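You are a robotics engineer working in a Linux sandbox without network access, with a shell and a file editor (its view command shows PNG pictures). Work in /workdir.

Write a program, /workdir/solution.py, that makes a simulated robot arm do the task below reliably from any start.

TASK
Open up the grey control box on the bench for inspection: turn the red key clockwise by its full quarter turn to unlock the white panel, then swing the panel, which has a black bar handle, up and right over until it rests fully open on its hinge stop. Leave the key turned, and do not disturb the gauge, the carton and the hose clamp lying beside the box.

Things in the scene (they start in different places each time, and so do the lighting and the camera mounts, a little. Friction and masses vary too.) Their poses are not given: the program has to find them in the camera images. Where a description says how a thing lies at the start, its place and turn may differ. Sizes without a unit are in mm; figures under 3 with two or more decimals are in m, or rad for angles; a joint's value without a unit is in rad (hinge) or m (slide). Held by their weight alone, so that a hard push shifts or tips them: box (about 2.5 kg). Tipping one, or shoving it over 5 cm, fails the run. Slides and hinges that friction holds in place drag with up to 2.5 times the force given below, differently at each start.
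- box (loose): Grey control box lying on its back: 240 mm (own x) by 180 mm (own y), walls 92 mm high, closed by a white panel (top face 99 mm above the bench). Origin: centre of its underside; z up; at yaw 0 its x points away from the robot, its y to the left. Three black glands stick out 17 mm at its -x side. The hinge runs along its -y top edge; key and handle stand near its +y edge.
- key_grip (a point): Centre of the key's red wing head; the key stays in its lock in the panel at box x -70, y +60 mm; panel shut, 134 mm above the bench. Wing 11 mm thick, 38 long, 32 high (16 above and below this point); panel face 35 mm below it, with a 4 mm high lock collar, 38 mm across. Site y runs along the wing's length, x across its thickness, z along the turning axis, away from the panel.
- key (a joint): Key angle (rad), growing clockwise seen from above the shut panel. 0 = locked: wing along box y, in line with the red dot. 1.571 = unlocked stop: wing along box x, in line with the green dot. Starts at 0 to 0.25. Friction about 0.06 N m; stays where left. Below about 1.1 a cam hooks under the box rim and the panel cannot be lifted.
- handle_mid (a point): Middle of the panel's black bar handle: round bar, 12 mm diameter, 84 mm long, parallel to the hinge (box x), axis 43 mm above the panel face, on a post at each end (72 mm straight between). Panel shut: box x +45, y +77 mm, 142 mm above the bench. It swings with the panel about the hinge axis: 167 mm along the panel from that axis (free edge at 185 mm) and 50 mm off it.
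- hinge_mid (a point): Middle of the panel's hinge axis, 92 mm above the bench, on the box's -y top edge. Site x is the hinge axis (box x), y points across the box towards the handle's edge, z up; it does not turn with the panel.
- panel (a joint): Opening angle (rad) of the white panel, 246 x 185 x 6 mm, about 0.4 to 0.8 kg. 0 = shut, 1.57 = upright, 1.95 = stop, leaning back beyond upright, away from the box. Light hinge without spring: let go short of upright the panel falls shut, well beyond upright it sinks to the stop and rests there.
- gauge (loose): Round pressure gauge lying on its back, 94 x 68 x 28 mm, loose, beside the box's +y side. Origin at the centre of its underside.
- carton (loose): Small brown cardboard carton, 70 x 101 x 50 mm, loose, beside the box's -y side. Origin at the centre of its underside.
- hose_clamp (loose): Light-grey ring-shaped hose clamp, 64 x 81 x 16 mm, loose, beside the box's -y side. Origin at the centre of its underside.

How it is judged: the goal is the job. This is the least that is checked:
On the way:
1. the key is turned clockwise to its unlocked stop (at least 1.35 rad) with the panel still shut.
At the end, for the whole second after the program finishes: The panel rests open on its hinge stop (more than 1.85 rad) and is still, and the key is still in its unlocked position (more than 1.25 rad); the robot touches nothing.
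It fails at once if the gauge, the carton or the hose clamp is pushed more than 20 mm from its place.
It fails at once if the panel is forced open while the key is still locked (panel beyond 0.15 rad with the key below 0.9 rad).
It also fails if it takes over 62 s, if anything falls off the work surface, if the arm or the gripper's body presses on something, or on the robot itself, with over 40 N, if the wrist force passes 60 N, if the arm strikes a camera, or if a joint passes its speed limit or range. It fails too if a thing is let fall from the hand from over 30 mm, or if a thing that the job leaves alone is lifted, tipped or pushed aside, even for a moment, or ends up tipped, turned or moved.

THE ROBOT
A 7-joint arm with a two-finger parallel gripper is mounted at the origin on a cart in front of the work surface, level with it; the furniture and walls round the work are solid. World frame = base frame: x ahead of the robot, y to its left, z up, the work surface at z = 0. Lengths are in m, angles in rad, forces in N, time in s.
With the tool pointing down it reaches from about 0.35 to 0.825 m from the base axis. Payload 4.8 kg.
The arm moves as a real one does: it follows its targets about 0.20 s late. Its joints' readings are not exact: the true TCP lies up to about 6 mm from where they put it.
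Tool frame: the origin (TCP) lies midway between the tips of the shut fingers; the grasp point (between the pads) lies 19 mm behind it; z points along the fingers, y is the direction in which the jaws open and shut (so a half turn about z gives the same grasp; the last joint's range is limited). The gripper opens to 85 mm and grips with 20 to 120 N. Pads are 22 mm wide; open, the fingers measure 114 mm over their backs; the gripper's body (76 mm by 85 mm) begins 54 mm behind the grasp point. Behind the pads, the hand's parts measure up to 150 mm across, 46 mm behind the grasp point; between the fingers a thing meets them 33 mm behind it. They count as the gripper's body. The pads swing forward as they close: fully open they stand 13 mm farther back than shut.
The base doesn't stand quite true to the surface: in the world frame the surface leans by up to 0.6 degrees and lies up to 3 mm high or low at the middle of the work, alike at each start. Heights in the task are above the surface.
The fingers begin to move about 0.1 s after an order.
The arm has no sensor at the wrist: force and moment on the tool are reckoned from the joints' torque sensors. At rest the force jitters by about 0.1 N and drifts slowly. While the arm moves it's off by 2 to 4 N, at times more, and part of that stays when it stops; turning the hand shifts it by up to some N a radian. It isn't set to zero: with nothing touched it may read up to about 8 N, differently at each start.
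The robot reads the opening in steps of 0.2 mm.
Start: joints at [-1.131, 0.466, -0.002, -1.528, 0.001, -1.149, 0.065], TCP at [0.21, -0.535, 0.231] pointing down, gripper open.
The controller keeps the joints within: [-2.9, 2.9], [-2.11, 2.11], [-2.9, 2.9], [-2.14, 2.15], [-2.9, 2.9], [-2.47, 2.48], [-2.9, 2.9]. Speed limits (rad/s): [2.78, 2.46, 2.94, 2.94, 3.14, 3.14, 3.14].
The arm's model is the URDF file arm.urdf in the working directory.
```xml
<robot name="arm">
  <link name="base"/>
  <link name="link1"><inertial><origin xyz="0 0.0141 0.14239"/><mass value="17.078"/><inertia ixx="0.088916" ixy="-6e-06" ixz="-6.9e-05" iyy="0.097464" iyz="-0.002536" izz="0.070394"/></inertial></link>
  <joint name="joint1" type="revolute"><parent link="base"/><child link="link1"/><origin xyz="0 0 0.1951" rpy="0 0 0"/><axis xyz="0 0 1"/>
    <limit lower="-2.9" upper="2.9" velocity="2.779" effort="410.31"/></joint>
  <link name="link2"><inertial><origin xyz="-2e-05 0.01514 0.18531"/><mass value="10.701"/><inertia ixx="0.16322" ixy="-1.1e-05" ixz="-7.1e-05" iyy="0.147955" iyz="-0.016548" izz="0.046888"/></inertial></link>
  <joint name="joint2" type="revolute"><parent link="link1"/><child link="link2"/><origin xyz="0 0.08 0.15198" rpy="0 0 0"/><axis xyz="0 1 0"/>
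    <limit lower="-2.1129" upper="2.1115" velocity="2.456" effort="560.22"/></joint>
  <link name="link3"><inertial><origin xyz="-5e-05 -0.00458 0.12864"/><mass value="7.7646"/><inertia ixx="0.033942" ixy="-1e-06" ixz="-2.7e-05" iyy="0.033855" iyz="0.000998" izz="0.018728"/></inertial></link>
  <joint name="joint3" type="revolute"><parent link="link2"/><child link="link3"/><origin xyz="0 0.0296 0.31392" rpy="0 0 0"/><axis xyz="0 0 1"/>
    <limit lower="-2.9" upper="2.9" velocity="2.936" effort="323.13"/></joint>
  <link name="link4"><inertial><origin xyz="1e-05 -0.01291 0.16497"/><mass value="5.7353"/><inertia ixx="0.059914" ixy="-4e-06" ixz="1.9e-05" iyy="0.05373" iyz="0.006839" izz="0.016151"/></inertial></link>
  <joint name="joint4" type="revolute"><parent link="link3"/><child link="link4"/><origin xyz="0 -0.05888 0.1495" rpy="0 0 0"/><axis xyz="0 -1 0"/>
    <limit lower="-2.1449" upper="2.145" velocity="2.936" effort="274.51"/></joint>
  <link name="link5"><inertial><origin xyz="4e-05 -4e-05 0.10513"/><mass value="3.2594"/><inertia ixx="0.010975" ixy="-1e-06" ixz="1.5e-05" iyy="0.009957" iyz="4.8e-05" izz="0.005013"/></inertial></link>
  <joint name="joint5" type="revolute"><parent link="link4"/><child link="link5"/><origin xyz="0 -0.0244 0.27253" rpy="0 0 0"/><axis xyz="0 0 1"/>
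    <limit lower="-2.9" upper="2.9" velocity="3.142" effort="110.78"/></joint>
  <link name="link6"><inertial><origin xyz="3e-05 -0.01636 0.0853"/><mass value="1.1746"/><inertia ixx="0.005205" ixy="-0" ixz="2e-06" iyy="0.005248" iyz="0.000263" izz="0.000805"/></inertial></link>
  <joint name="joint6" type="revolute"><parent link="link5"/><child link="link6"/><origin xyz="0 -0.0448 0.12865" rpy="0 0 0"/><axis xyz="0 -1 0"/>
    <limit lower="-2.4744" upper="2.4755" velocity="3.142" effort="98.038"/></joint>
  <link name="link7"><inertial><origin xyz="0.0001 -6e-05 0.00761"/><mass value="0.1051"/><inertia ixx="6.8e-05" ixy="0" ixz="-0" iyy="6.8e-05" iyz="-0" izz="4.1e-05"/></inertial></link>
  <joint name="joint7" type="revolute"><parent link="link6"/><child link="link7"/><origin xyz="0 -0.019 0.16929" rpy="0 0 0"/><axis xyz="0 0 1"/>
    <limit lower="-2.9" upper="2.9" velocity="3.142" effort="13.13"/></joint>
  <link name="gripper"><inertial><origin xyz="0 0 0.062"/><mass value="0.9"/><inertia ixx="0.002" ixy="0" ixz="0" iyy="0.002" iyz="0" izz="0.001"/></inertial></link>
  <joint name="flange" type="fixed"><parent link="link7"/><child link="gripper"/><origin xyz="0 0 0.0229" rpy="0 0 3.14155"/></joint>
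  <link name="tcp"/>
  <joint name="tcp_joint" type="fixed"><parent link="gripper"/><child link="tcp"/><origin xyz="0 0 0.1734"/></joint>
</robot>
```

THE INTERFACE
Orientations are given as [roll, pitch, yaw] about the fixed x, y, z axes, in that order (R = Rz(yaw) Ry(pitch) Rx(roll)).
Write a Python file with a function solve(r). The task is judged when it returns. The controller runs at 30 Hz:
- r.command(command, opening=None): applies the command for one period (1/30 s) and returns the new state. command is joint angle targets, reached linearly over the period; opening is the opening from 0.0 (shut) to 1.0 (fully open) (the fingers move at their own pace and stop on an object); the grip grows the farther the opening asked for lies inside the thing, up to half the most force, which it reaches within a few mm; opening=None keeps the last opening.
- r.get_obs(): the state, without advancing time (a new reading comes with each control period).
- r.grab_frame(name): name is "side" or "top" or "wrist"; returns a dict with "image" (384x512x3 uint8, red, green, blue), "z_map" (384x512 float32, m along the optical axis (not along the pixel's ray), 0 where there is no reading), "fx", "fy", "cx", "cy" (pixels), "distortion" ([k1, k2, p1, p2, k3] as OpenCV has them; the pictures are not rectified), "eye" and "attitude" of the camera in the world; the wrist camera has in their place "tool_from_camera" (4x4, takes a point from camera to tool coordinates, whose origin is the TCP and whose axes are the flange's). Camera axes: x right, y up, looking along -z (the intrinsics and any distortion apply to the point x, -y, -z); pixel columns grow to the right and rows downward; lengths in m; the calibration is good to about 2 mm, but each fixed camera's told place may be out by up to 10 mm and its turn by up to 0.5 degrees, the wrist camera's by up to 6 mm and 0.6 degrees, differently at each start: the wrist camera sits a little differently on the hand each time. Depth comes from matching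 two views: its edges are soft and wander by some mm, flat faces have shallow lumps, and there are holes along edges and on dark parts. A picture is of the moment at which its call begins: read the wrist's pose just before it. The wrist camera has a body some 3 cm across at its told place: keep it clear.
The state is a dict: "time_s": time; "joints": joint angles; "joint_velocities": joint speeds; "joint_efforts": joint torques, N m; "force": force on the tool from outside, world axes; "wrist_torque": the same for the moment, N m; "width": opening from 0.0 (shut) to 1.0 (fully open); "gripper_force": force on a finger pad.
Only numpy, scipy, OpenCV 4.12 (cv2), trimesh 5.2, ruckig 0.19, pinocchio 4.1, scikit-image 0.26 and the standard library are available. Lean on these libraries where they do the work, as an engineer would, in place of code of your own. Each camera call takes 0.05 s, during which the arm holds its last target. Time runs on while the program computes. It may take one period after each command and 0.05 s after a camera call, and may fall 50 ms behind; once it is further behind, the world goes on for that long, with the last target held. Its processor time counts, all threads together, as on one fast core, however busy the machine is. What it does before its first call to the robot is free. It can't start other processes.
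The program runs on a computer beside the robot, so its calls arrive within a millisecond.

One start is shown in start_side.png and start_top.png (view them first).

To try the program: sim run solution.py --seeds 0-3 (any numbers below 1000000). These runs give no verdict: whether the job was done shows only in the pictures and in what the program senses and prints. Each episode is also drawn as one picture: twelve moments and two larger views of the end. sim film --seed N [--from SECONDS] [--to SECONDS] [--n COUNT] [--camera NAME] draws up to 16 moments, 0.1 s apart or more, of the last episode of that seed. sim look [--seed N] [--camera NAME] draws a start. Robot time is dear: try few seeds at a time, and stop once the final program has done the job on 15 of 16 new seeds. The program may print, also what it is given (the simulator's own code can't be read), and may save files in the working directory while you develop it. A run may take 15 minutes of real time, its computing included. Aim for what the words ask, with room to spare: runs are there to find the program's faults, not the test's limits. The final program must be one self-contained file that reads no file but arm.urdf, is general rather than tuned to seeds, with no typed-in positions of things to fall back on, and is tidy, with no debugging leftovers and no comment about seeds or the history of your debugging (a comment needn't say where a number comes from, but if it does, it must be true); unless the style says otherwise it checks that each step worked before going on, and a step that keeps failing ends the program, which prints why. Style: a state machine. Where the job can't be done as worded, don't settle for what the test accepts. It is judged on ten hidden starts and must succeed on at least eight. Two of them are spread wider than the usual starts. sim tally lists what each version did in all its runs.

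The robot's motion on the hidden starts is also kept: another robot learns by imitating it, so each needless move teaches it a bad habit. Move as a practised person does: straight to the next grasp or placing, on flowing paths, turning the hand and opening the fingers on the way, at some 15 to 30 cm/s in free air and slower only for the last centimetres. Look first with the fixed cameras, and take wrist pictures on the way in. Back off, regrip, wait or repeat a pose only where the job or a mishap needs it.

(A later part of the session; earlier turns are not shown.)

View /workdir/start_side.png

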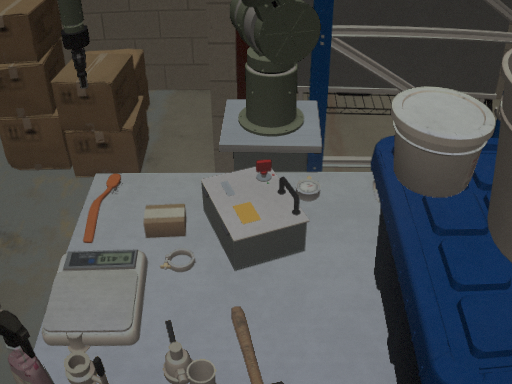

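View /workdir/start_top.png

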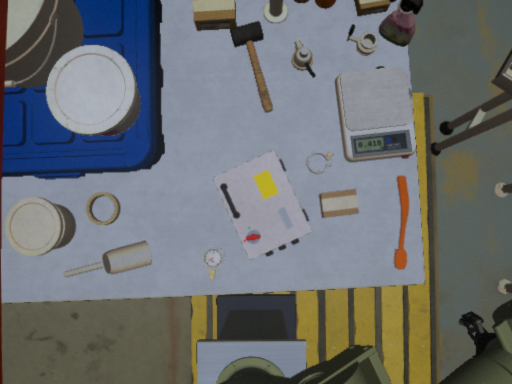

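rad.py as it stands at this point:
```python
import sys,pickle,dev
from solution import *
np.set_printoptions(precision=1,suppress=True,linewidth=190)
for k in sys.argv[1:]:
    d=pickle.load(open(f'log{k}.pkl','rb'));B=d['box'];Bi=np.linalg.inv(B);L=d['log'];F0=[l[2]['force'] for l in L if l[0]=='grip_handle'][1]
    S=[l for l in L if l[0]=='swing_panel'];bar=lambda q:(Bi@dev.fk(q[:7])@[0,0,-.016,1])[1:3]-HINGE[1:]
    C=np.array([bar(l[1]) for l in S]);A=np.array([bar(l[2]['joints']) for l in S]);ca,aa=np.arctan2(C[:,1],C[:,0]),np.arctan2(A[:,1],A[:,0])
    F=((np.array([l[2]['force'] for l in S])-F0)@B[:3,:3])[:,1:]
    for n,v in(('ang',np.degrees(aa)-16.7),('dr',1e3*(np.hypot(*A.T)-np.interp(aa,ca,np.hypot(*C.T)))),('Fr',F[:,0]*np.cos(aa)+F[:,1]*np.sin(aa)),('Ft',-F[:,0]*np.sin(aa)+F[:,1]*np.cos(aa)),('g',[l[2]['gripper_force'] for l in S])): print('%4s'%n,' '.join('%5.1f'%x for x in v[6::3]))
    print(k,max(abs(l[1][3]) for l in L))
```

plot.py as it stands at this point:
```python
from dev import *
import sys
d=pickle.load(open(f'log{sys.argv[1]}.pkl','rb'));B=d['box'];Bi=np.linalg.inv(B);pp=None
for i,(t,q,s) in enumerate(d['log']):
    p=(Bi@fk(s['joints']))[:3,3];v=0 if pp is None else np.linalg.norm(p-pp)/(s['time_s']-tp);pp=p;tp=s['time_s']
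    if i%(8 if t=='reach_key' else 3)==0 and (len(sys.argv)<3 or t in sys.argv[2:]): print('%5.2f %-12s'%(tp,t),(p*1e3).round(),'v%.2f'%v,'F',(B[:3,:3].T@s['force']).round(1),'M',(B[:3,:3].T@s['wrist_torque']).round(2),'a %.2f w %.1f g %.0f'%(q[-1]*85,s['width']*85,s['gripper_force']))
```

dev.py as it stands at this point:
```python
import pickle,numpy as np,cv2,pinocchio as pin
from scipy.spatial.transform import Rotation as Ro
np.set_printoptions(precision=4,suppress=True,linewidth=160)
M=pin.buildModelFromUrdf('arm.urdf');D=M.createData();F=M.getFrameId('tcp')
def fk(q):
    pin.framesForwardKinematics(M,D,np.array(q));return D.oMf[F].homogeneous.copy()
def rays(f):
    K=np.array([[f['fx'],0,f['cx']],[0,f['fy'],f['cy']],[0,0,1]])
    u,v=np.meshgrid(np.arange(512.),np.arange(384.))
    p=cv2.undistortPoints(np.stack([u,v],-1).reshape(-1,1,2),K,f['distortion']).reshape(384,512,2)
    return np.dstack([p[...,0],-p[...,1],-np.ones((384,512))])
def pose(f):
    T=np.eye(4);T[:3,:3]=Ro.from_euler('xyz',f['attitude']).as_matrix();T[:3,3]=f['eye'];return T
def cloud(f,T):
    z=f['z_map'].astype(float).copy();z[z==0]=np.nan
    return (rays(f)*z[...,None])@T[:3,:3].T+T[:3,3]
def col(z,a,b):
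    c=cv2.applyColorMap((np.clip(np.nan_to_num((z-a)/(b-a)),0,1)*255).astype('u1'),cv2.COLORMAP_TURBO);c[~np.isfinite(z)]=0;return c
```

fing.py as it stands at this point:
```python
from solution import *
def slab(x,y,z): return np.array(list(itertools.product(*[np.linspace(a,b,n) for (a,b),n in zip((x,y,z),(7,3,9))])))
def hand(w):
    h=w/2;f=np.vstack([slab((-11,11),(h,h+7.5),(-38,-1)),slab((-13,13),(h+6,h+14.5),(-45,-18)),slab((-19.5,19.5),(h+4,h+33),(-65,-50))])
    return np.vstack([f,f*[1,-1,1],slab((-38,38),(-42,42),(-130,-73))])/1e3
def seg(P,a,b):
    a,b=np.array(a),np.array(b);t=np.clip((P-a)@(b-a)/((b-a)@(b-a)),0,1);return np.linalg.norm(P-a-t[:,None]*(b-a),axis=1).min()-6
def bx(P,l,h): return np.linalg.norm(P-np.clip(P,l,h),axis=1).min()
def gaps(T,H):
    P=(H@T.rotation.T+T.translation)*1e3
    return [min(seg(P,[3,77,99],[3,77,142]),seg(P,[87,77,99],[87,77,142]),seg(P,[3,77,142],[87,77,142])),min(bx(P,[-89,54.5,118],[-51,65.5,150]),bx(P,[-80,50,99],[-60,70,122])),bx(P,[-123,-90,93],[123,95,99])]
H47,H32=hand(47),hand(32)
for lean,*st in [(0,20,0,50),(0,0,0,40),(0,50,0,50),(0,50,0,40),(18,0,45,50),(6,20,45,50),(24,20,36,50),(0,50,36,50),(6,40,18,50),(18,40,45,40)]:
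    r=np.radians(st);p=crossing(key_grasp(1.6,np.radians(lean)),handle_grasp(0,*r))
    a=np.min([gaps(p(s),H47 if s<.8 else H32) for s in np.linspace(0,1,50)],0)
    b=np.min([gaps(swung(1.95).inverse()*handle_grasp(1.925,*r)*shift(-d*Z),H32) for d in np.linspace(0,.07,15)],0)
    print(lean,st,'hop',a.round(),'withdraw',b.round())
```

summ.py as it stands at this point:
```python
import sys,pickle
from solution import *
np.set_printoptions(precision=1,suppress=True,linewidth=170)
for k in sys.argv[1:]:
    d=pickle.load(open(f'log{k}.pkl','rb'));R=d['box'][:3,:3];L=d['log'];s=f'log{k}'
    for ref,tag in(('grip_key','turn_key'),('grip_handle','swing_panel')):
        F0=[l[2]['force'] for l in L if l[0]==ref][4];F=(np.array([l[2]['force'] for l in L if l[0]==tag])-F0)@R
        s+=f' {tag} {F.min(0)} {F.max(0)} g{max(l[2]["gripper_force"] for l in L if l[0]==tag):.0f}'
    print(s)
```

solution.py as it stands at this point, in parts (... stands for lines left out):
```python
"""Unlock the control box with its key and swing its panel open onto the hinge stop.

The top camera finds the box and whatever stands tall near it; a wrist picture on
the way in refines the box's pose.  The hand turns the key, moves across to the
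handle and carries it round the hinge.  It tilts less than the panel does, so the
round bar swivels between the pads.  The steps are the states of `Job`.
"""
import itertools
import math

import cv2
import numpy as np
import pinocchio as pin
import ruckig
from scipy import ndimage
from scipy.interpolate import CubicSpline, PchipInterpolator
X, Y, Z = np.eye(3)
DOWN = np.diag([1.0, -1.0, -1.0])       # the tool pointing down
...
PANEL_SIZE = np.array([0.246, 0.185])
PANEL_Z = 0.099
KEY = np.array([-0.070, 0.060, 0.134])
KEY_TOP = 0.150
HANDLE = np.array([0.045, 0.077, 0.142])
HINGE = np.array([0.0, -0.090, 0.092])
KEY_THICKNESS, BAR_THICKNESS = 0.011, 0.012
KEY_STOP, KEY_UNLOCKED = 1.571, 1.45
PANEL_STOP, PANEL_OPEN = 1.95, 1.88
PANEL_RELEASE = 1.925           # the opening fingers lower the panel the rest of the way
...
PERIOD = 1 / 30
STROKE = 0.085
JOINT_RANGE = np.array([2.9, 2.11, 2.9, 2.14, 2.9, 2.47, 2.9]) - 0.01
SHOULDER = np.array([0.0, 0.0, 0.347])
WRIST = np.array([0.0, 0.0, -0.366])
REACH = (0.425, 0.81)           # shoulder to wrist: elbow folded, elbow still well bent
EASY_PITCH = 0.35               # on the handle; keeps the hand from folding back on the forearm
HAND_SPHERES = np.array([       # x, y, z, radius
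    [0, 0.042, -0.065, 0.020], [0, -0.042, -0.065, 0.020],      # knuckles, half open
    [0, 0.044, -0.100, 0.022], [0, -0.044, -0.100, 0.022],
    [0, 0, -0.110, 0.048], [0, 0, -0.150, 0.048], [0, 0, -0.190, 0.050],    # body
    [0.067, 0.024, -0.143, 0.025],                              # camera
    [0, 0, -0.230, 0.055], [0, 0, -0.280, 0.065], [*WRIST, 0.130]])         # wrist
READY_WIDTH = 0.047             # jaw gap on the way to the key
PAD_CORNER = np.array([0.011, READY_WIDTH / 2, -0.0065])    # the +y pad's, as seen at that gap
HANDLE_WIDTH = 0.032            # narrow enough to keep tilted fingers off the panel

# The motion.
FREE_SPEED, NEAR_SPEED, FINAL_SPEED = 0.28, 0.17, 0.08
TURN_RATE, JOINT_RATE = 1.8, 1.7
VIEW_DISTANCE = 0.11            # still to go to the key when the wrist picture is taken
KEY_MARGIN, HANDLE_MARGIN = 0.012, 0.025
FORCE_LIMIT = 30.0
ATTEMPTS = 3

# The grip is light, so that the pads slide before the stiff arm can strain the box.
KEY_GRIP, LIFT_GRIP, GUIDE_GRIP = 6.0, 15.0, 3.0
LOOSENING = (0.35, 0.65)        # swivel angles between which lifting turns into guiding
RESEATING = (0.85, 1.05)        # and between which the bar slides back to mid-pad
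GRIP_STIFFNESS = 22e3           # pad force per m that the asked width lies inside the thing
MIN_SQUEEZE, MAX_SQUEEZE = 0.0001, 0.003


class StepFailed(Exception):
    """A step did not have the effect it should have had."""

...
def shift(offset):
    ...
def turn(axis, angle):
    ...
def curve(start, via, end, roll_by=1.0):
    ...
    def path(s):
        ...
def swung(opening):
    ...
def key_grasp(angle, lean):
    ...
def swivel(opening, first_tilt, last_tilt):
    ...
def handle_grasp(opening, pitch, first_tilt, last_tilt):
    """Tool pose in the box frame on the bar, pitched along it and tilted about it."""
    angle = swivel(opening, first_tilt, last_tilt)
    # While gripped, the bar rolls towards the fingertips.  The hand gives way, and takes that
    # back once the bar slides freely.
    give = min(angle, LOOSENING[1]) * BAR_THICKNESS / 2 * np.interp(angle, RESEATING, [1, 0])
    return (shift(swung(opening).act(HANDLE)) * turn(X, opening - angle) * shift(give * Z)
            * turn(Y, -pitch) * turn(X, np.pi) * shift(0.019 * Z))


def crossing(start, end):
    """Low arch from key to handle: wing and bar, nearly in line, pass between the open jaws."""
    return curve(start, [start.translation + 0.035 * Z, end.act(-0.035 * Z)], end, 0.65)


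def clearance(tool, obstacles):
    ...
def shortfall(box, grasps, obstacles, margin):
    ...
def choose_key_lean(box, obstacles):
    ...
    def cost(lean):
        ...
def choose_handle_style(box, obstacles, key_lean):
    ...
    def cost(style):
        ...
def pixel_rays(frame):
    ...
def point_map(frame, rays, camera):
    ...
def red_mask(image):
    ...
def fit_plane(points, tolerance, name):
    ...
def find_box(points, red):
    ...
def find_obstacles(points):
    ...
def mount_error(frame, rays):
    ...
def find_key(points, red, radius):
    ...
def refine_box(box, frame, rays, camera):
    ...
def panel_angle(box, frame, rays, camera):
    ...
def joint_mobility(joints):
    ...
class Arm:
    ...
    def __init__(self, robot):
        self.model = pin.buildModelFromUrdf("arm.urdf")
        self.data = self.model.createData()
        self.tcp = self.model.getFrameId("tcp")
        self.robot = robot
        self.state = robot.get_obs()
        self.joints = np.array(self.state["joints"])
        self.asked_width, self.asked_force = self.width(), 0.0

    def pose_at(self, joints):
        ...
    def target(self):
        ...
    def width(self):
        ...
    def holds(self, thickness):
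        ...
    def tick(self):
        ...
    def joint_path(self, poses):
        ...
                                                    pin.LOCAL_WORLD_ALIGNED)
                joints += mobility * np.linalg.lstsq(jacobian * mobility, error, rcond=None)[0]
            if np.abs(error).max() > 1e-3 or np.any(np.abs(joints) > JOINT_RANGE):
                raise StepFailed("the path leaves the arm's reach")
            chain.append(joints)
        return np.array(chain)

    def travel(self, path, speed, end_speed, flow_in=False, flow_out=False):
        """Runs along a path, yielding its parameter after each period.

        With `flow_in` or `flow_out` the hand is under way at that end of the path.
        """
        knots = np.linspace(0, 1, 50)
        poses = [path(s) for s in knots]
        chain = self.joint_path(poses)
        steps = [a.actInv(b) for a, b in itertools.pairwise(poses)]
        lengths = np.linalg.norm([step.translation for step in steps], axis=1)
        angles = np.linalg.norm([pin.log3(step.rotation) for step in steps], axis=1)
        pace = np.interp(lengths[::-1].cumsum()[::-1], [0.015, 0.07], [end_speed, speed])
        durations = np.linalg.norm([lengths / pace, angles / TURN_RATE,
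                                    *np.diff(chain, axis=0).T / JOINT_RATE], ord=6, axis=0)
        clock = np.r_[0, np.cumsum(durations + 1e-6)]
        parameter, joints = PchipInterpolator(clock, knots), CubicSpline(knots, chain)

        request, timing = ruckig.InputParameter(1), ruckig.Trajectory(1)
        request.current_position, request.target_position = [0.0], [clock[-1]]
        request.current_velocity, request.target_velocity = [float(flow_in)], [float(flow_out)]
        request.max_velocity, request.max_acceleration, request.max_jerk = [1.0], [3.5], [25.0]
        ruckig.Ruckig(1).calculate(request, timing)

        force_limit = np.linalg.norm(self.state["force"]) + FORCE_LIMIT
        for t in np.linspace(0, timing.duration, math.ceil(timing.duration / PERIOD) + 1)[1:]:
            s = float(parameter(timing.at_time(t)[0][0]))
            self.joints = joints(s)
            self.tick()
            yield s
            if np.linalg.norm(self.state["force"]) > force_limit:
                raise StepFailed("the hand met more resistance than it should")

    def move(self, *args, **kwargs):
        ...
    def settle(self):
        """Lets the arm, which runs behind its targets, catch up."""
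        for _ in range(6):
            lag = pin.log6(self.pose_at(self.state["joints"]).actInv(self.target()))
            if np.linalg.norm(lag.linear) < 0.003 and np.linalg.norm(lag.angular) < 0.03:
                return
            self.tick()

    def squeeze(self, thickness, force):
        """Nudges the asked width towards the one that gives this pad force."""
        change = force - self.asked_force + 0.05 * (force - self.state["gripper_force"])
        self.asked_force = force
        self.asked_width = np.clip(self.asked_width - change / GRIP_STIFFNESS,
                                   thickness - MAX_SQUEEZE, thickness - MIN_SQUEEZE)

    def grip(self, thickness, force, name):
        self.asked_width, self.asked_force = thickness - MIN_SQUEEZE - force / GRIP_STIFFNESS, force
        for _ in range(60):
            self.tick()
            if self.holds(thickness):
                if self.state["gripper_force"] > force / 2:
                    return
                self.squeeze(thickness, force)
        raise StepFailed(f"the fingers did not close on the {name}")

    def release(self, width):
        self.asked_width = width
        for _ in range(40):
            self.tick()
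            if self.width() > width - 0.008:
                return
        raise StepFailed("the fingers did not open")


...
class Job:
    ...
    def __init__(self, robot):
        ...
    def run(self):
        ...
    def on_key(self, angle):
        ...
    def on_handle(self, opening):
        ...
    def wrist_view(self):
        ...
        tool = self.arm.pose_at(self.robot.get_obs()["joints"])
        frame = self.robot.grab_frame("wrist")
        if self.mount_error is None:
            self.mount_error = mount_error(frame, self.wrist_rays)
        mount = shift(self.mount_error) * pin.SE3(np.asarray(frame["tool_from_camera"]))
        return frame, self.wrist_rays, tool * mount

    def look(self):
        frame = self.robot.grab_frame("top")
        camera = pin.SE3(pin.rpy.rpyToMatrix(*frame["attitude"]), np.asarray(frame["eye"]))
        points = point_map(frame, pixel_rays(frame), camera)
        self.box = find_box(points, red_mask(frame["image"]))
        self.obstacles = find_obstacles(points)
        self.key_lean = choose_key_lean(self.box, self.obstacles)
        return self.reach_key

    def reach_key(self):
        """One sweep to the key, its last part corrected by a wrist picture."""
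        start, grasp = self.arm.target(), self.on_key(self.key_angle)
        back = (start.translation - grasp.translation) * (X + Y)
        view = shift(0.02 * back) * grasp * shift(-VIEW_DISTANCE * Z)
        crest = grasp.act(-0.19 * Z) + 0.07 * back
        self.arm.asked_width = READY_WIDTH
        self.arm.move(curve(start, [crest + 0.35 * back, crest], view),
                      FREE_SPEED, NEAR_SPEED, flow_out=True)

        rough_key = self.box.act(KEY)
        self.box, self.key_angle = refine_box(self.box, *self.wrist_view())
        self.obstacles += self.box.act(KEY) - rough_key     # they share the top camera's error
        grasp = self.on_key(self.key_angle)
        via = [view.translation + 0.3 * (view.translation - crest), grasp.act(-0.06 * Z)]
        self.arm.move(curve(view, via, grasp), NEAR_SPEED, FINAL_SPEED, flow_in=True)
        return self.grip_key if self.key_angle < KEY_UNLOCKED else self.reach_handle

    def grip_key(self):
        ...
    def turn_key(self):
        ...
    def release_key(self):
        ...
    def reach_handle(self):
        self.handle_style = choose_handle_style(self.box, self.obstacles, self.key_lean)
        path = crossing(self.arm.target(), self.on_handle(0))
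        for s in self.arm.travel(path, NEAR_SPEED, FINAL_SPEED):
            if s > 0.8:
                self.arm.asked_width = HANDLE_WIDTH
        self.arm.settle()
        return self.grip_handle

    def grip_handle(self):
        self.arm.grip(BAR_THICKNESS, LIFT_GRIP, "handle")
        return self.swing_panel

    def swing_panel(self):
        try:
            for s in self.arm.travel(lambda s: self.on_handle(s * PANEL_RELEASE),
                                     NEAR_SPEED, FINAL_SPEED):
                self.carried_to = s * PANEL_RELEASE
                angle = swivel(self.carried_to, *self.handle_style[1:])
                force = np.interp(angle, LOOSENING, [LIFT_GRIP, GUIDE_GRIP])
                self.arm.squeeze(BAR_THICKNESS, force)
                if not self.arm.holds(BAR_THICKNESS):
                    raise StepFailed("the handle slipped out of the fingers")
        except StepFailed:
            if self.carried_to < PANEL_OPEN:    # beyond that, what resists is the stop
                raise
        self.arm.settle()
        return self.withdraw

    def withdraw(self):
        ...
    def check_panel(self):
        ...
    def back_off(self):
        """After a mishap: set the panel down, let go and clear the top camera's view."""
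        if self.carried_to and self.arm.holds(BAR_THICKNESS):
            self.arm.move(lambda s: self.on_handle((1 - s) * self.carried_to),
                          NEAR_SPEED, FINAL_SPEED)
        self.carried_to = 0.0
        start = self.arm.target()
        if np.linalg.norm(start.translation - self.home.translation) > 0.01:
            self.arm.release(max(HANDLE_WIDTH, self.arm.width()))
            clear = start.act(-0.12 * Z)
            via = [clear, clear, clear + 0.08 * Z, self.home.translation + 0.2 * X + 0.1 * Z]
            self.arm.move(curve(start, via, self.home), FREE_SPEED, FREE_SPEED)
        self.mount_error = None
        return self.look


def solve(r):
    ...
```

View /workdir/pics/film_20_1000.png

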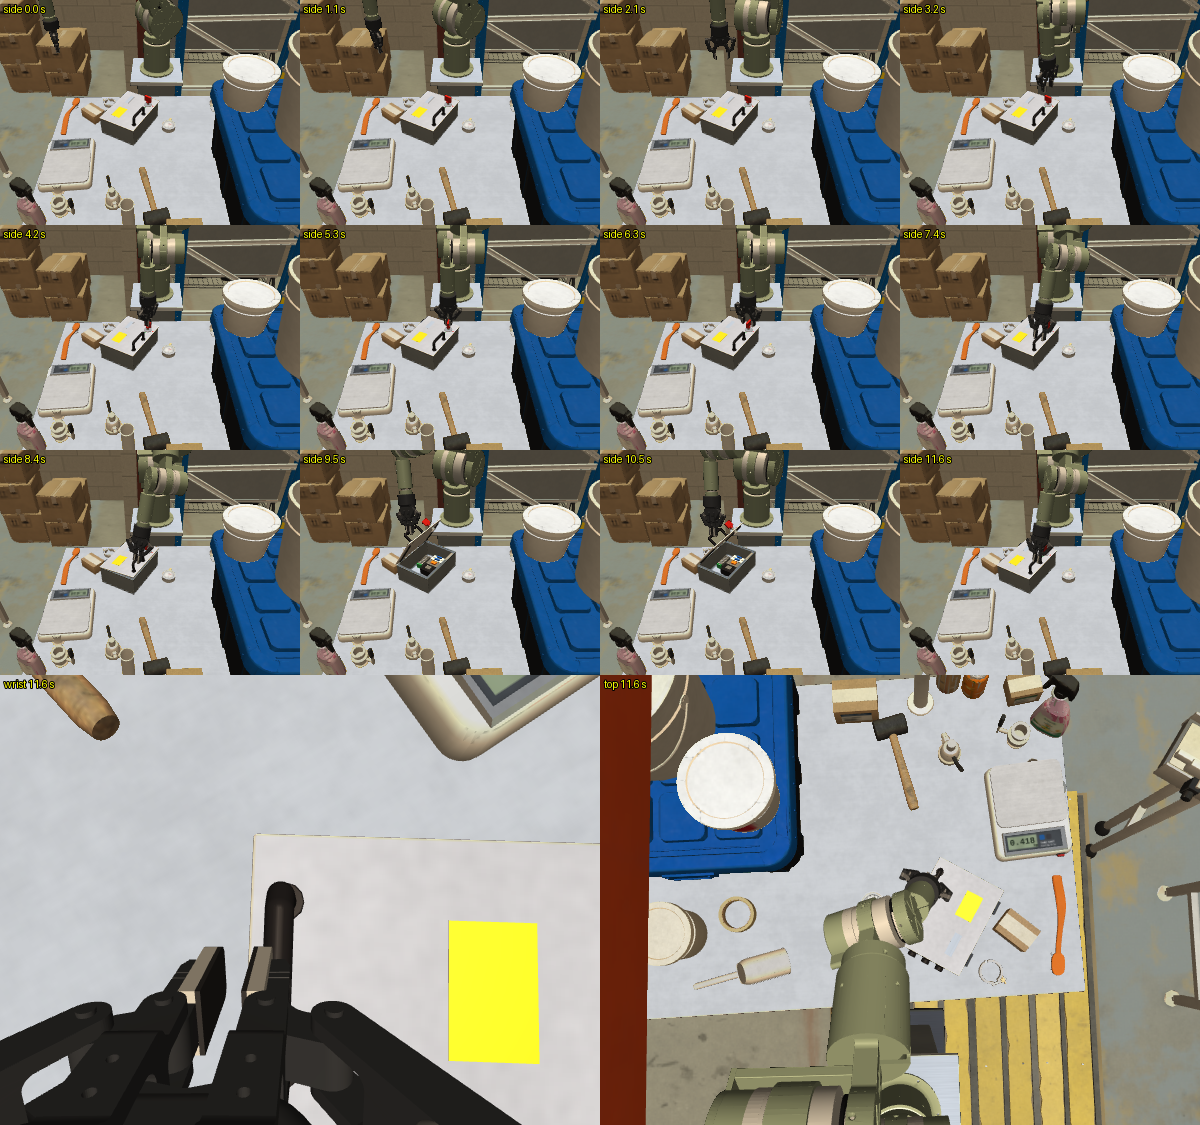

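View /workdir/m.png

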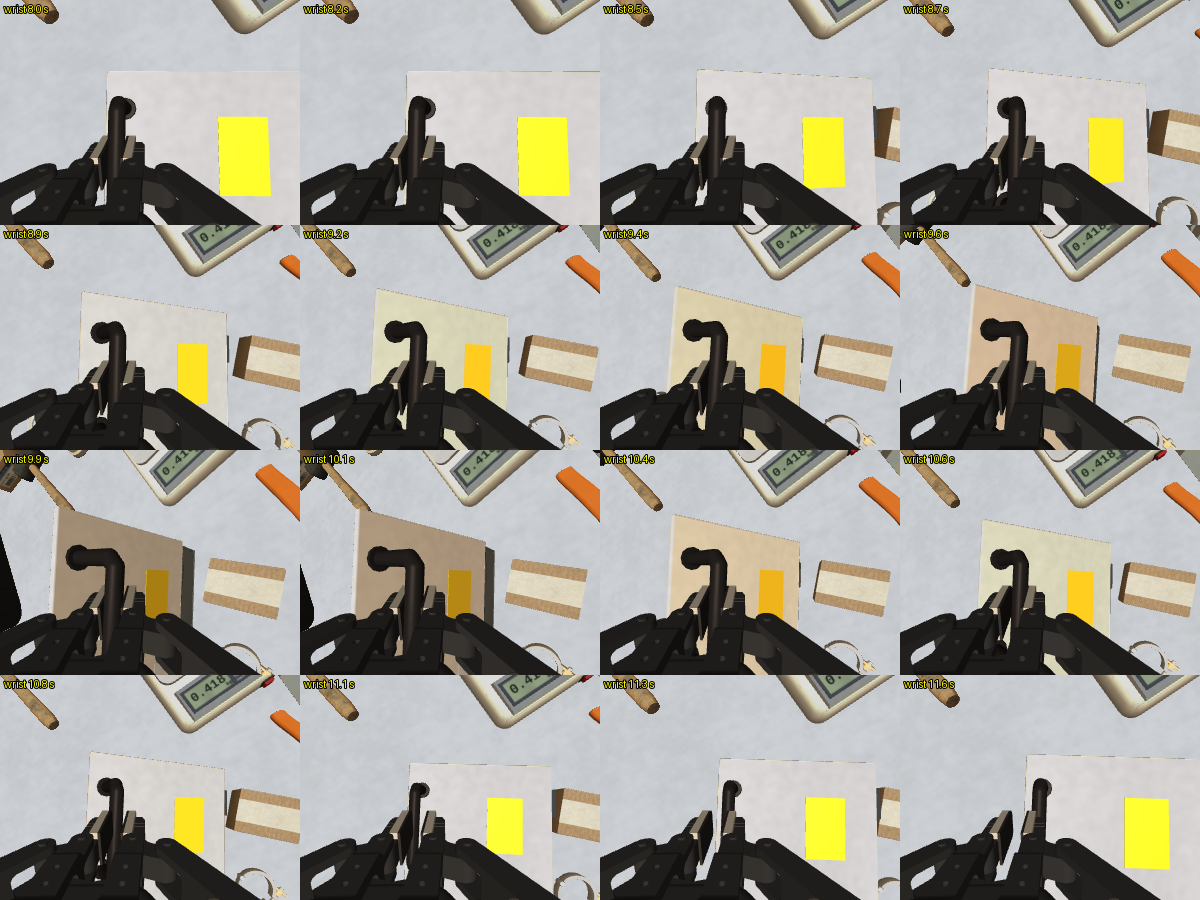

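```bash
cd /workdir; mkdir -p old; mv log_* old; cat solution.py tail.py | sed 's/^ATTEMPTS = 3/ATTEMPTS = 1/' | sed "s/j.run();/j.run();[j.arm.tick() for _ in range(15)];/" > t.py; sim run t.py --seeds 1000; L=$(ls log_*.pkl | sed 's/log//; s/.pkl//'); python rad.py $L; sed -i 's/else 3)/else 2)/' plot.py; python plot.py $L swing_panel; python -c "
from dev import *
import glob
d=pickle.load(open(glob.glob('log_*')[0],'rb'));S=[l for l in d['log'] if l[0]=='swing_panel']
for i in range(5,len(S),3):print(S[i][2]['joints'],(1e3*(S[i][2]['joints']-S[i-5][1][:7])).round())"
```

```text
seed 1000: ran (11.47 s)
  peaks (forces smoothed over 0.04 s; joint_speed as a share of its limit): {'wrist_N': 33.04, 'joint_speed': 0.48}
  printed:
    swing_panel failed: the hand met more resistance than it should
    Giving up after 1 failures.
    log _538_-123 box [ 0.538 -0.123 -0.003] yaw -27.6 mount [-0.302 -0.826  2.691] lean 0.0 [20.  0. 50.]
seed 1000 drawn, picture: /workdir/pics/film_21_1000.png
1 run
 ang  -1.0  -0.7   1.0   4.6   9.9  15.9  21.9  27.6  33.4  39.1  44.9  50.6  56.2  61.6  67.1  72.5  78.1  82.3  83.2  82.8
  dr   0.1  -0.1  -2.6  -5.2  -5.9  -5.4  -5.1  -4.8  -4.6  -4.7  -4.8  -4.7  -4.6  -4.1  -2.2   0.4   1.5  -0.9  -3.4  -3.3
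  Fr   0.4   5.5   3.0   0.9   2.5  -1.5   0.9   2.4   2.4   1.2   4.2   6.6  10.6  19.5  24.2  33.7  23.2  19.5  20.0   4.5
  Ft   0.2  -5.6  -7.3  -7.1  -8.5  -6.3  -9.0  -7.6  -6.5  -4.7  -6.5  -5.8  -7.4  -5.6  -9.2 -10.6  -7.4  -2.5  -1.8  -0.1
   g  12.0  12.4  12.6  12.7  12.9  13.1  13.0  10.3   7.0   5.5   6.6   8.4  10.7  14.1  15.8  16.8  13.2  10.2  10.5  10.5
_538_-123 1.9293262595253797
 7.90 swing_panel  [ 52.  77. 124.] v0.00 F [-4.7  0.1 -0.7] M [ 0.15  0.23 -0.13] a 11.18 w 11.4 g 11
 7.97 swing_panel  [ 52.  77. 124.] v0.00 F [-4.4 -0.  -0.8] M [ 0.12  0.18 -0.13] a 11.16 w 11.4 g 12
 8.03 swing_panel  [ 52.  77. 124.] v0.00 F [-4.4 -0.1 -0.7] M [ 0.11  0.17 -0.14] a 11.15 w 11.4 g 12
 8.10 swing_panel  [ 52.  77. 124.] v0.00 F [-4.4 -0.  -0.6] M [ 0.12  0.17 -0.14] a 11.13 w 11.4 g 12
 8.17 swing_panel  [ 52.  77. 124.] v0.00 F [-3.1 -0.2 -6.3] M [ 0.15  0.2  -0.12] a 11.12 w 11.4 g 12
 8.23 swing_panel  [ 51.  76. 126.] v0.05 F [ 1.   4.5 -6.1] M [ 0.91 -0.35  0.1 ] a 11.11 w 11.4 g 12
 8.30 swing_panel  [ 49.  73. 129.] v0.08 F [ 0.1  4.7 -7. ] M [ 0.9  -0.44 -0.05] a 11.10 w 11.4 g 13
 8.37 swing_panel  [ 47.  69. 135.] v0.12 F [-1.4  4.9 -7.5] M [ 0.95 -0.67 -0.16] a 11.08 w 11.4 g 13
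 8.43 swing_panel  [ 45.  64. 142.] v0.14 F [-3.8  5.5 -8.1] M [ 0.74 -0.24 -0.5 ] a 11.07 w 11.4 g 13
 8.50 swing_panel  [ 45.  60. 152.] v0.17 F [-6.1  5.7 -7.4] M [ 0.82  0.35 -0.36] a 11.09 w 11.4 g 13
 8.57 swing_panel  [ 46.  54. 163.] v0.18 F [-5.6  3.6 -7.6] M [ 0.44  0.57 -0.47] a 11.19 w 11.4 g 13
 8.63 swing_panel  [ 46.  49. 173.] v0.18 F [-6.1  4.2 -7.6] M [ 0.51  0.69 -0.44] a 11.30 w 11.4 g 13
 8.70 swing_panel  [ 46.  42. 182.] v0.17 F [-5.6  6.  -7.4] M [ 0.69  0.27 -0.56] a 11.42 w 11.4 g 13
 8.77 swing_panel  [ 47.  35. 191.] v0.17 F [-4.9  6.3 -5.6] M [ 0.82  0.12 -0.39] a 11.54 w 11.4 g 12
 8.83 swing_panel  [ 47.  28. 200.] v0.17 F [-4.   6.1 -5.3] M [ 1.   -0.24 -0.19] a 11.65 w 11.5 g 9
 8.90 swing_panel  [ 47.  20. 207.] v0.17 F [-2.6  6.2 -3.2] M [ 1.01 -0.28 -0.1 ] a 11.73 w 11.5 g 7
 8.97 swing_panel  [ 47.  11. 214.] v0.17 F [-1.6  6.  -4.2] M [ 1.11 -0.7  -0.02] a 11.74 w 11.7 g 6
 9.03 swing_panel  [ 47.   2. 221.] v0.17 F [-3.3  4.6 -1.9] M [ 1.08 -0.55  0.12] a 11.75 w 11.7 g 6
 9.10 swing_panel  [ 47.  -7. 227.] v0.17 F [-1.7  7.3 -0.3] M [ 1.1  -0.47 -0.17] a 11.77 w 11.7 g 7
 9.17 swing_panel  [ 47. -17. 232.] v0.16 F [-1.9  7.7  1.3] M [ 1.23 -0.5  -0.15] a 11.78 w 11.7 g 8
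 9.23 swing_panel  [ 47. -27. 236.] v0.16 F [-2.9  8.1  3.2] M [ 1.4  -0.53 -0.13] a 11.81 w 11.9 g 9
 9.30 swing_panel  [ 47. -37. 240.] v0.16 F [-4.4  9.9  7.1] M [ 1.69 -0.54 -0.23] a 11.84 w 11.9 g 11
 9.37 swing_panel  [ 47. -47. 243.] v0.16 F [-4.4 10.6 14.3] M [ 2.21 -0.59  0.12] a 11.87 w 11.9 g 13
 9.43 swing_panel  [ 47. -57. 246.] v0.15 F [-5.1  9.7 18.8] M [ 2.45 -0.85  0.23] a 11.90 w 11.9 g 15
 9.50 swing_panel  [ 47. -67. 249.] v0.16 F [-7.1 11.4 22.2] M [ 2.91 -0.75  0.27] a 11.90 w 11.9 g 16
 9.57 swing_panel  [ 46. -78. 251.] v0.16 F [-11.8  13.4  30.5] M [ 3.28 -0.37  0.13] a 11.90 w 12.0 g 17
 9.63 swing_panel  [ 46. -88. 252.] v0.16 F [-12.3   7.9  29.5] M [ 2.88 -0.5   0.32] a 11.90 w 12.0 g 16
 9.70 swing_panel  [ 47. -99. 252.] v0.17 F [-10.9   5.1  22.8] M [ 2.12 -0.18  0.21] a 11.90 w 12.0 g 13
 9.77 swing_panel  [  48. -108.  249.] v0.13 F [-7.5  1.6 19.6] M [ 1.36 -0.26 -0.02] a 11.90 w 11.9 g 11
 9.83 swing_panel  [  48. -113.  246.] v0.06 F [-5.  -1.  17.7] M [ 1.13 -0.71 -0.03] a 11.90 w 11.9 g 10
 9.90 swing_panel  [  47. -113.  245.] v0.01 F [-1.8 -2.  19.1] M [ 1.09 -0.93  0.03] a 11.90 w 11.9 g 10
 9.97 swing_panel  [  47. -112.  245.] v0.01 F [ 0.6 -1.7  6.6] M [ 0.34 -0.82 -0.22] a 11.90 w 11.9 g 10
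10.03 swing_panel  [  47. -112.  245.] v0.01 F [ 2.7 -1.6  0.9] M [-0.03 -0.93 -0.46] a 11.90 w 11.9 g 11
[ 0.0579  0.5099 -0.0481 -1.9285 -0.3647 -0.3978  0.8198] [ 0.  0. -0.  0.  0.  0.  0.]
[ 0.0579  0.5095 -0.0481 -1.9286 -0.3646 -0.398   0.8196] [ 1.  3. -0. -1. -1.  4.  2.]
[ 0.0579  0.5033 -0.048  -1.9285 -0.3646 -0.4117  0.8093] [ 3.  8. -2. -4. -6.  6.  1.]
[ 0.0549  0.4863 -0.0479 -1.9285 -0.357  -0.4351  0.7892] [  7.  13.  -5.  -9. -10.  10.   2.]
[ 0.044   0.4597 -0.0453 -1.9267 -0.337  -0.4634  0.7574] [ 10.  15.  -6. -13. -11.  13.   6.]
[ 0.0264  0.4286 -0.0411 -1.9218 -0.3099 -0.491   0.7151] [ 11.  13.  -6. -13. -13.  13.   9.]
[ 0.0027  0.3972 -0.0371 -1.9175 -0.2748 -0.5146  0.6626] [ 13.  12.  -6. -13. -15.  13.  12.]
[-0.0269  0.3674 -0.033  -1.9134 -0.2308 -0.5342  0.5995] [ 15.  11.  -6. -13. -18.  12.  14.]
[-0.0631  0.3392 -0.0287 -1.9089 -0.1769 -0.5514  0.5248] [ 17.  10.  -6. -12. -20.  11.  17.]
[-0.1062  0.313  -0.0247 -1.9038 -0.112  -0.5675  0.4379] [ 19.   9.  -6. -12. -23.  11.  20.]
[-0.1567  0.2895 -0.0208 -1.8978 -0.0354 -0.5841  0.3381] [ 21.   8.  -6. -12. -26.  10.  23.]
[-0.2146  0.27   -0.0172 -1.8901  0.0522 -0.6031  0.2267] [ 23.   6.  -6. -12. -30.  10.  27.]
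[-0.2794  0.2557 -0.014  -1.8803  0.1486 -0.6267  0.106 ] [ 25.   4.  -5. -13. -33.  10.  31.]
[-0.3505  0.2477 -0.0114 -1.8681  0.2516 -0.6562 -0.0217] [ 27.   1.  -5. -13. -35.  12.  34.]
[-0.4274  0.2466 -0.0093 -1.8539  0.3582 -0.6934 -0.1532] [ 30.  -3.  -5. -12. -37.  12.  37.]
[-0.5096  0.2508 -0.0081 -1.8383  0.4642 -0.7411 -0.2845] [ 31. -11.  -5. -13. -38.  13.  39.]
[-0.5945  0.2661 -0.0077 -1.8208  0.5643 -0.7962 -0.4084] [ 34. -18.  -5. -14. -39.  17.  42.]
[-0.6556  0.2875 -0.0078 -1.8078  0.624  -0.8309 -0.4809] [ 32. -17.  -5. -15. -43.  27.  50.]
[-0.6775  0.3007 -0.0078 -1.8035  0.6458 -0.8444 -0.5109] [ 10.  -4.  -5. -10. -21.  14.  20.]
[-0.6813  0.3032 -0.0077 -1.8025  0.6543 -0.8492 -0.522 ] [  6.  -2.  -5.  -9. -12.   9.   9.]
[-0.6813  0.3032 -0.0077 -1.8026  0.6566 -0.8504 -0.5259] [  6.  -2.  -5.  -9. -10.   8.   5.]
```

```bash
cd /workdir; cat > ident.py <<'E'
from dev import *
import glob
from scipy.optimize import least_squares
from scipy.signal import lfilter
img=np.full((7*150,1500,3),255,'u1')
for n,fn in enumerate(glob.glob('log_*')+glob.glob('old/log_*')):
    L=pickle.load(open(fn,'rb'))['log'];t=np.array([l[2]['time_s'] for l in L]);C=np.array([l[1][:7] for l in L]);A=np.array([l[2]['joints'] for l in L])
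    T=np.arange(t[0],t[-1],.005);out=[]
    for j in range(7):
        def lin(p):
            c=np.interp(T-p[0],t,C[:,j]);a=np.exp(-.005/p[1]);y=lfilter([1-a],[1,-a],c-c[0])+c[0];return np.interp(t,T,y),np.interp(t,T,np.gradient(y,T))
        def res(p):
            y,v=lin(p);return (y-p[2]*np.tanh(v/p[3])-A[:,j])*1e3
        r=least_squares(res,[.1,.08,.005,.02],bounds=([0,.01,-.03,.002],[.3,.3,.03,1]),x_scale=[.1,.1,.01,.02]);out.append([*r.x*1e3,res(r.x).std()])
        if n==0:
            y,v=lin(r.x);cv2.line(img,(0,150*j+75),(1500,150*j+75),(0,0,0))
            for s,c in(((y-A[:,j])*4e3,(0,0,255)),(np.tanh(v/.15)*60,(255,0,0))): cv2.polylines(img,[np.c_[t*145,150*j+75-s].astype('i4')],False,c)
    print(fn);print(np.array(out).T.round(1))
cv2.imwrite('m.png',img)
E
python ident.py
```

View /workdir/m.png

```text
log_538_-123.pkl
[[127.8 119.9 110.3  98.3  99.5  94.3  88. ]
 [ 73.   38.5 115.3  81.6 101.5 100.4 108.7]
 [  0.5  14.8   2.3   6.8   4.    4.3   1. ]
 [  4.2 124.8   2.   30.9  18.7  47.1  42.9]
 [  2.2   3.6   1.    3.5   1.6   1.3   0.9]]
old/log_567_80.pkl
[[130.6 181.   82.   87.5  96.   94.4  88.3]
 [ 63.9  10.  158.   86.6 102.4 102.4 108.4]
 [  1.8   8.3   2.8  12.    6.1   2.4   1.3]
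 [  2.  198.8  19.2 217.2 159.2  32.3  74.1]
 [  1.5   3.1   0.7   3.8   1.    2.    0.7]]
old/log_623_46.pkl
[[136.2 201.6  10.5 128.9  86.7 101.6  89. ]
 [ 58.7  10.  243.5  80.3 113.5  94.9 108.4]
 [  1.3   2.2   2.    1.3   6.3   1.6   1.1]
 [ 74.8  50.4   2.   30.7  95.   16.1  48.1]
 [  1.4   4.3   1.7   4.1   2.1   2.7   0.9]]
old/log_489_-47.pkl
[[129.5 201.3 203.3 136.   56.7  98.1  84.5]
 [ 66.4  10.   79.1  58.7 114.9  95.9 107.5]
 [  0.5   1.3  16.9   0.8  30.    2.5   5.7]
 [  2.   39.4 295.1   2.  497.7  35.5 578.8]
 [  0.9   4.2   0.5   2.    1.8   1.7   0.9]]
```

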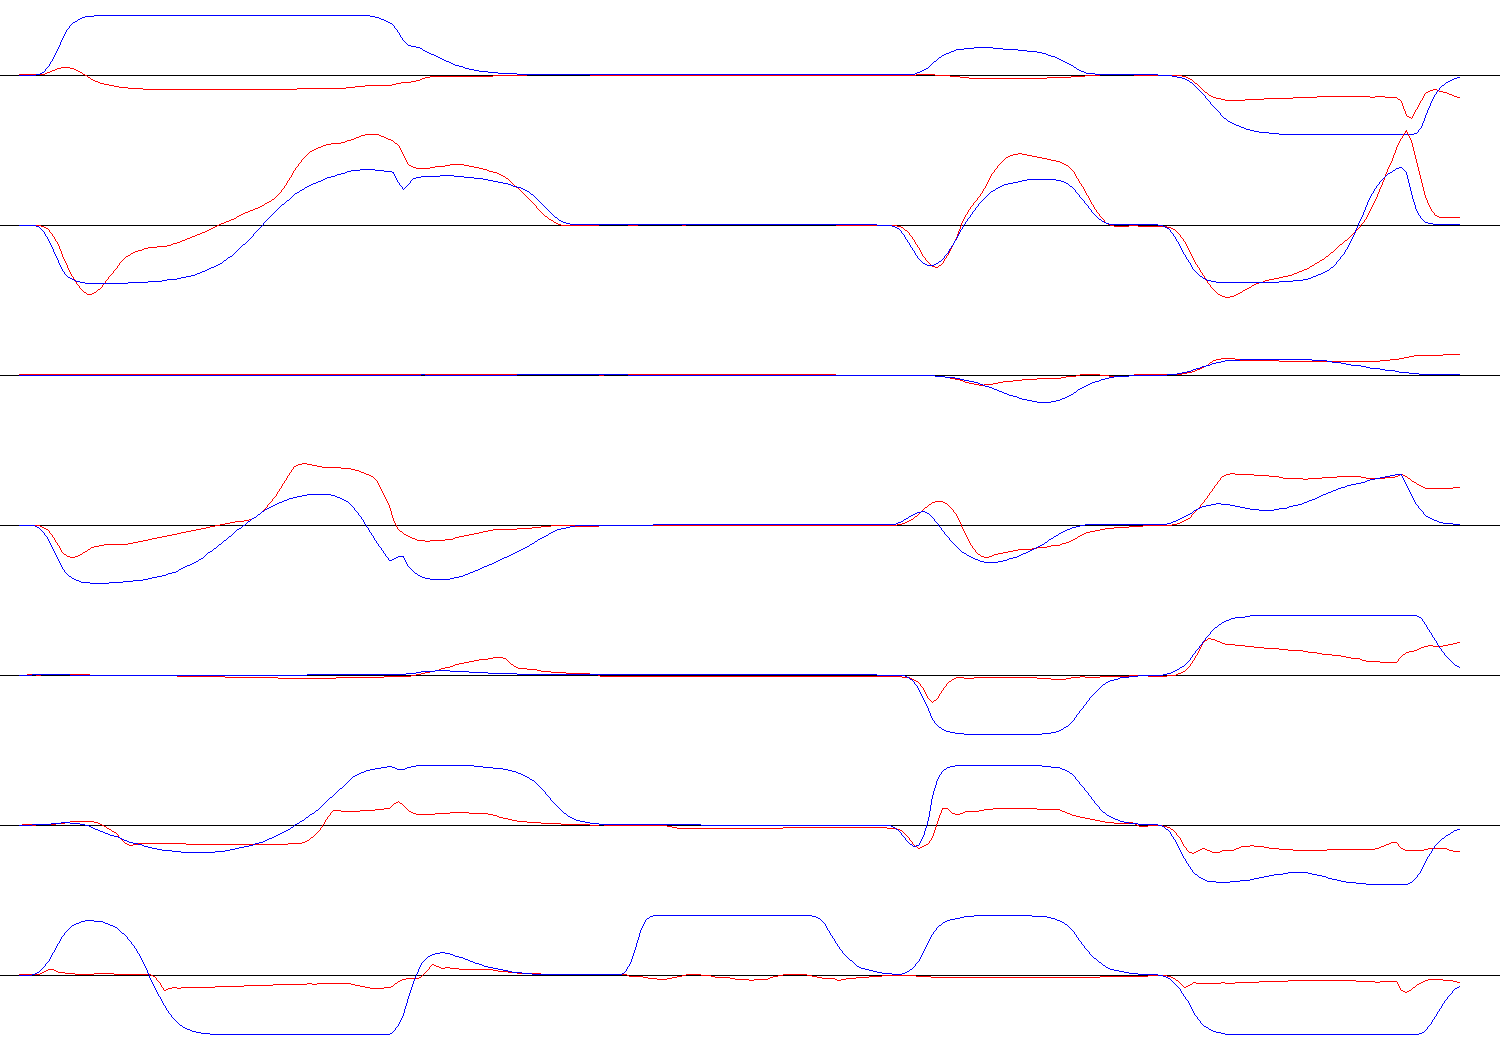

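```bash
cd /workdir; python - <<'E'
s=open('solution.py').read()
def rep(a,b):
    global s
    assert s.count(a)==1,a
    s=s.replace(a,b)
rep("import itertools\n","import collections\nimport itertools\n")
a=s.index('KEY_GRIP, LIFT_GRIP, GUIDE');b=s.index('GRIP_STIFFNESS =')
s=s[:a]+'''KEY_GRIP, LIFT_GRIP = 6.0, 15.0
RESTING_SWIVEL = 0.45           # beyond this swivel the bar rests on one pad and needs no grip
GUIDE_WIDTH = 0.0138            # the jaws then form a slot in which it is free to slide
'''+s[b:]
a=s.index('    # While gripped, the bar');b=s.index('def crossing')
s=s[:a]+'''    rolled = (angle + first_tilt) * BAR_THICKNESS / 2   # the bar rolls towards the fingertips
    return (shift(swung(opening).act(HANDLE)) * turn(X, opening - angle) * shift(rolled * Z)
            * turn(Y, -pitch) * turn(X, np.pi) * shift(0.023 * Z))


'''+s[b:]
rep("flow_in=False, flow_out=False):","flow_in=False, flow_out=False, trimmed=False):")
rep('''at that end of the path.
''','''at that end of the path.  With
        `trimmed`, what friction adds to each joint's usual lag is added to its target.
''')
rep('''        force_limit = np''','''        under_way = collections.deque([self.joints] * 5, maxlen=5)
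        expected, trim = np.array(self.state["joints"]), np.zeros(7)
        force_limit = np''')
rep('''            self.joints = joints(s)
            self.tick()
''','''            self.joints = joints(s) + trim
            self.tick()
            if trimmed:
                under_way.append(self.joints)
                expected += 0.35 * (under_way[0] - expected)
                trim += 0.3 * (np.clip(expected - self.state["joints"], -0.02, 0.02) - trim)
''')
a=s.index('            for s in self.arm.travel(lambda s: self.on_handle(s * PANEL_RELEASE)');b=s.index('        except StepFailed:\n            if self.carried_to')
s=s[:a]+'            self.carry_panel(PANEL_RELEASE)\n'+s[b:]
rep('''    def look(self):''','''    def carry_panel(self, last):
        """Takes the held handle round the hinge to the opening angle `last`."""
        first = self.carried_to
        for s in self.arm.travel(lambda s: self.on_handle(first + s * (last - first)),
                                 NEAR_SPEED, FINAL_SPEED, trimmed=True):
            self.carried_to = first + s * (last - first)
            if swivel(self.carried_to, *self.handle_style[1:]) > RESTING_SWIVEL:
                self.arm.open_to(GUIDE_WIDTH)
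            else:
                self.arm.squeeze(BAR_THICKNESS, LIFT_GRIP)
                if not self.arm.holds(BAR_THICKNESS):
                    raise StepFailed("the handle slipped out of the fingers")

    def look(self):''')
rep('''            self.arm.move(lambda s: self.on_handle((1 - s) * self.carried_to),
                          NEAR_SPEED, FINAL_SPEED)
''','''            self.carry_panel(0.03)      # just short of shut, so as not to press on it
            self.arm.settle()
''')
a=s.index('    def squeeze');b=s.index('        for _ in range(60)')
s=s[:a]+'''    def open_to(self, width):
        self.asked_width, self.squeezing = width, False

    def squeeze(self, thickness, force):
        """Asks for the width that should give this pad force; further calls correct it."""
        if self.squeezing:
            width = self.asked_width + 0.05 * (self.state["gripper_force"] - force) / GRIP_STIFFNESS
        else:
            width = thickness - MIN_SQUEEZE - force / GRIP_STIFFNESS
        self.asked_width = np.clip(width, thickness - MAX_SQUEEZE, thickness - MIN_SQUEEZE)
        self.squeezing = True

    def grip(self, thickness, force, name):
        self.squeeze(thickness, force)
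'''+s[b:]
rep("self.asked_width, self.asked_force = self.width(), 0.0","self.asked_width, self.squeezing = self.width(), False")
rep("        self.asked_width = width\n        for","        self.open_to(width)\n        for")
rep("self.arm.asked_width = READY_WIDTH","self.arm.open_to(READY_WIDTH)")
rep("self.arm.asked_width = HANDLE_WIDTH","self.arm.open_to(HANDLE_WIDTH)")
open('solution.py','w').write(s)
E
python fing.py; rm -f log_* old/*; cat solution.py tail.py > t.py; sim run t.py --seeds 1000,23,9; L=$(ls log_*.pkl | sed 's/log//; s/.pkl//'); python rad.py $L; python summ.py $L
```

```text
0 [20, 0, 50] hop [ 9. 13. 19.] withdraw [ 6. 65. 10.]
0 [0, 0, 40] hop [ 8. 13. 21.] withdraw [ 6. 84. 10.]
0 [50, 0, 50] hop [ 8. 13. 20.] withdraw [ 6. 37.  9.]
0 [50, 0, 40] hop [ 8. 13. 20.] withdraw [ 6. 39.  6.]
18 [0, 45, 50] hop [10. 14. 11.] withdraw [ 6. 84. 13.]
6 [20, 45, 50] hop [10. 12.  9.] withdraw [ 6. 69. 12.]
24 [20, 36, 50] hop [10. 14.  9.] withdraw [ 6. 68. 11.]
0 [50, 36, 50] hop [10.  9. 11.] withdraw [ 6. 40. 10.]
6 [40, 18, 50] hop [ 9. 12. 13.] withdraw [ 6. 48. 10.]
18 [40, 45, 40] hop [10. 11.  9.] withdraw [ 6. 51. 10.]
seed 1000: ran (13.15 s)
  peaks (forces smoothed over 0.04 s; joint_speed as a share of its limit): {'wrist_N': 12.26, 'joint_speed': 0.48}
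  printed:
    Done: key turned to 1.57 rad, panel open at 1.93 rad.
    log _538_-123 box [ 0.538 -0.123 -0.003] yaw -27.6 mount [-0.302 -0.826  2.691] lean 0.0 [20.  0. 50.]
seed 23: ran (14.15 s)
  peaks (forces smoothed over 0.04 s; joint_speed as a share of its limit): {'wrist_N': 19.21, 'joint_speed': 0.53}
  printed:
    Done: key turned to 1.59 rad, panel open at 1.95 rad.
    log _613_83 box [ 0.613  0.083 -0.   ] yaw 0.3 mount [ 1.666 -2.312  2.771] lean 12.0 [ 0. 45. 50.]
seed 9: ran (27.93 s)
  peaks (forces smoothed over 0.04 s; joint_speed as a share of its limit): {'wrist_N': 59.51, 'joint_speed': 0.53}
  printed:
    swing_panel failed: the hand met more resistance than it should
    reach_key failed: the wrist camera does not see the handle
    reach_key failed: the wrist camera does not see the handle
    Giving up after 3 failures.
    log _730_-52 box [ 0.73  -0.052  0.   ] yaw 22.3 mount [ 0.053 -3.043  2.8  ] lean 0.0 [40.  0. 44.]
seed 9 drawn, picture: /workdir/pics/film_24_9.png
seed 23 drawn, picture: /workdir/pics/film_24_23.png
seed 1000 drawn, picture: /workdir/pics/film_24_1000.png
3 run
 ang  -2.1  -1.9  -0.1   3.8   9.6  16.2  22.6  28.3  33.7  39.2  44.9  50.6  56.3  61.8  67.4  73.1  78.7  84.4  90.3  95.7 100.3 103.8 106.5 108.7 109.6 109.6
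  dr   0.1  -0.1  -2.7  -5.3  -6.0  -6.4  -5.8  -4.8  -4.7  -4.6  -4.9  -5.2  -5.1  -4.8  -3.7  -1.6  -0.5  -0.3  -1.1  -2.6  -4.1  -5.1  -5.5  -5.9  -5.6  -3.7
  Fr   0.4   5.8   2.9   0.7  -5.4  -5.8   2.0   1.3   2.4   1.1   2.0   4.6   8.6  10.8   6.5   4.0   4.7   3.5   2.2  -0.5   0.3   0.3   2.2   2.3   0.1  -2.3
  Ft   0.2  -5.6  -7.9  -8.3  -7.2  -8.8  -7.0  -7.5  -7.3  -6.5  -6.1  -5.8  -7.6  -6.2  -3.5  -6.1  -1.1  -2.7   0.4   0.6   2.6   1.5   3.3   4.7   4.0   4.4
   g  12.2  12.6  12.8  12.9  12.9  13.0   1.2   1.5   2.6   2.5   2.5   2.9   3.9   4.5   2.8   2.0   1.8   1.3   0.7   0.1   0.3   0.3   0.5   0.6   0.8   1.3
_538_-123 1.9278802077361523
 ang  -1.9  -2.3  -1.1   3.3   9.9  16.5  22.5  27.6  32.2  36.4  41.4  47.7  54.7  61.3  67.8  72.6  77.2  82.3  87.8  93.2  98.1 102.0 105.2 107.8 109.3
  dr  -0.2  -1.2  -3.4  -3.4  -2.5  -1.2  -0.3   0.7   1.0   1.1   0.9   0.8   1.0   1.0   3.1   5.9   6.9   7.1   6.5   5.5   4.6   3.9   3.5   3.2   1.5
  Fr  -4.3   3.7   0.5  -5.5  -8.9  -9.3  -8.2  -8.4  -4.3  -6.7  -8.3  -4.2  -2.9  -2.0  -1.6  -0.9  -0.7   1.3   0.5  -0.4   0.5  -1.2  -0.7   1.0   2.4
  Ft  -5.3  -4.8  -6.5  -8.4  -5.9  -7.6  -6.8  -5.0  -6.2  -7.1  -5.7  -3.1  -4.2  -2.9  -0.6  -1.4   0.4  -1.2   1.0   2.8   2.4   3.1   1.9   3.7   3.0
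   g  11.7  11.8  12.3  13.1  13.7  13.4  13.4  13.6  13.9  13.6  13.7   1.2   0.9   0.8   0.5   0.5   0.9   0.5   0.1   0.0   0.1   0.5   0.7   0.9   0.7
_613_83 1.924386425595887
 ang  -8.0  -7.9  -7.3  -5.2  -1.4   3.2   7.4  10.7  13.8  17.6  21.8  26.0  30.0  33.8  37.3  41.0  45.0
  dr   0.6   0.1  -2.1  -3.2  -3.4  -4.0  -2.0   1.0   0.4   0.7   3.1   3.6   2.8   2.2   2.0   2.3   3.1
  Fr   0.6   5.1   3.0   2.6  -3.5  -6.0  -0.4   1.1   4.8   2.8   4.1   7.8  12.1  13.0  18.7  27.5  28.9
  Ft  13.9  -4.0  -3.9  -3.2  -8.3  -5.7  -2.5  -2.8  -0.8  -1.3  -0.7  -1.6   2.0   1.6   2.4   4.5   2.5
   g  13.8  13.5  13.1  13.3  13.5  13.5   1.4   1.3   2.4   1.9   2.1   3.0   4.3   5.6  13.3  19.0  25.2
_730_-52 1.974745617282784
log_538_-123 turn_key [ 0.7 -6.   3.8] [ 8.1 -1.2  6.9] g10 swing_panel [ -4.8  -5.6 -11.4] [5.1 9.8 8.6] g13
log_613_83 turn_key [-6.  -7.7 -9. ] [ 7.   7.1 19.8] g11 swing_panel [ -4.7  -6.  -10.5] [6.8 4.8 2.5] g14
log_730_-52 turn_key [ 1.  -6.2  1.8] [8.9 0.1 6.9] g9 swing_panel [ -2.8   7.7 -11.2] [ 6.8 26.2 39.2] g28
```

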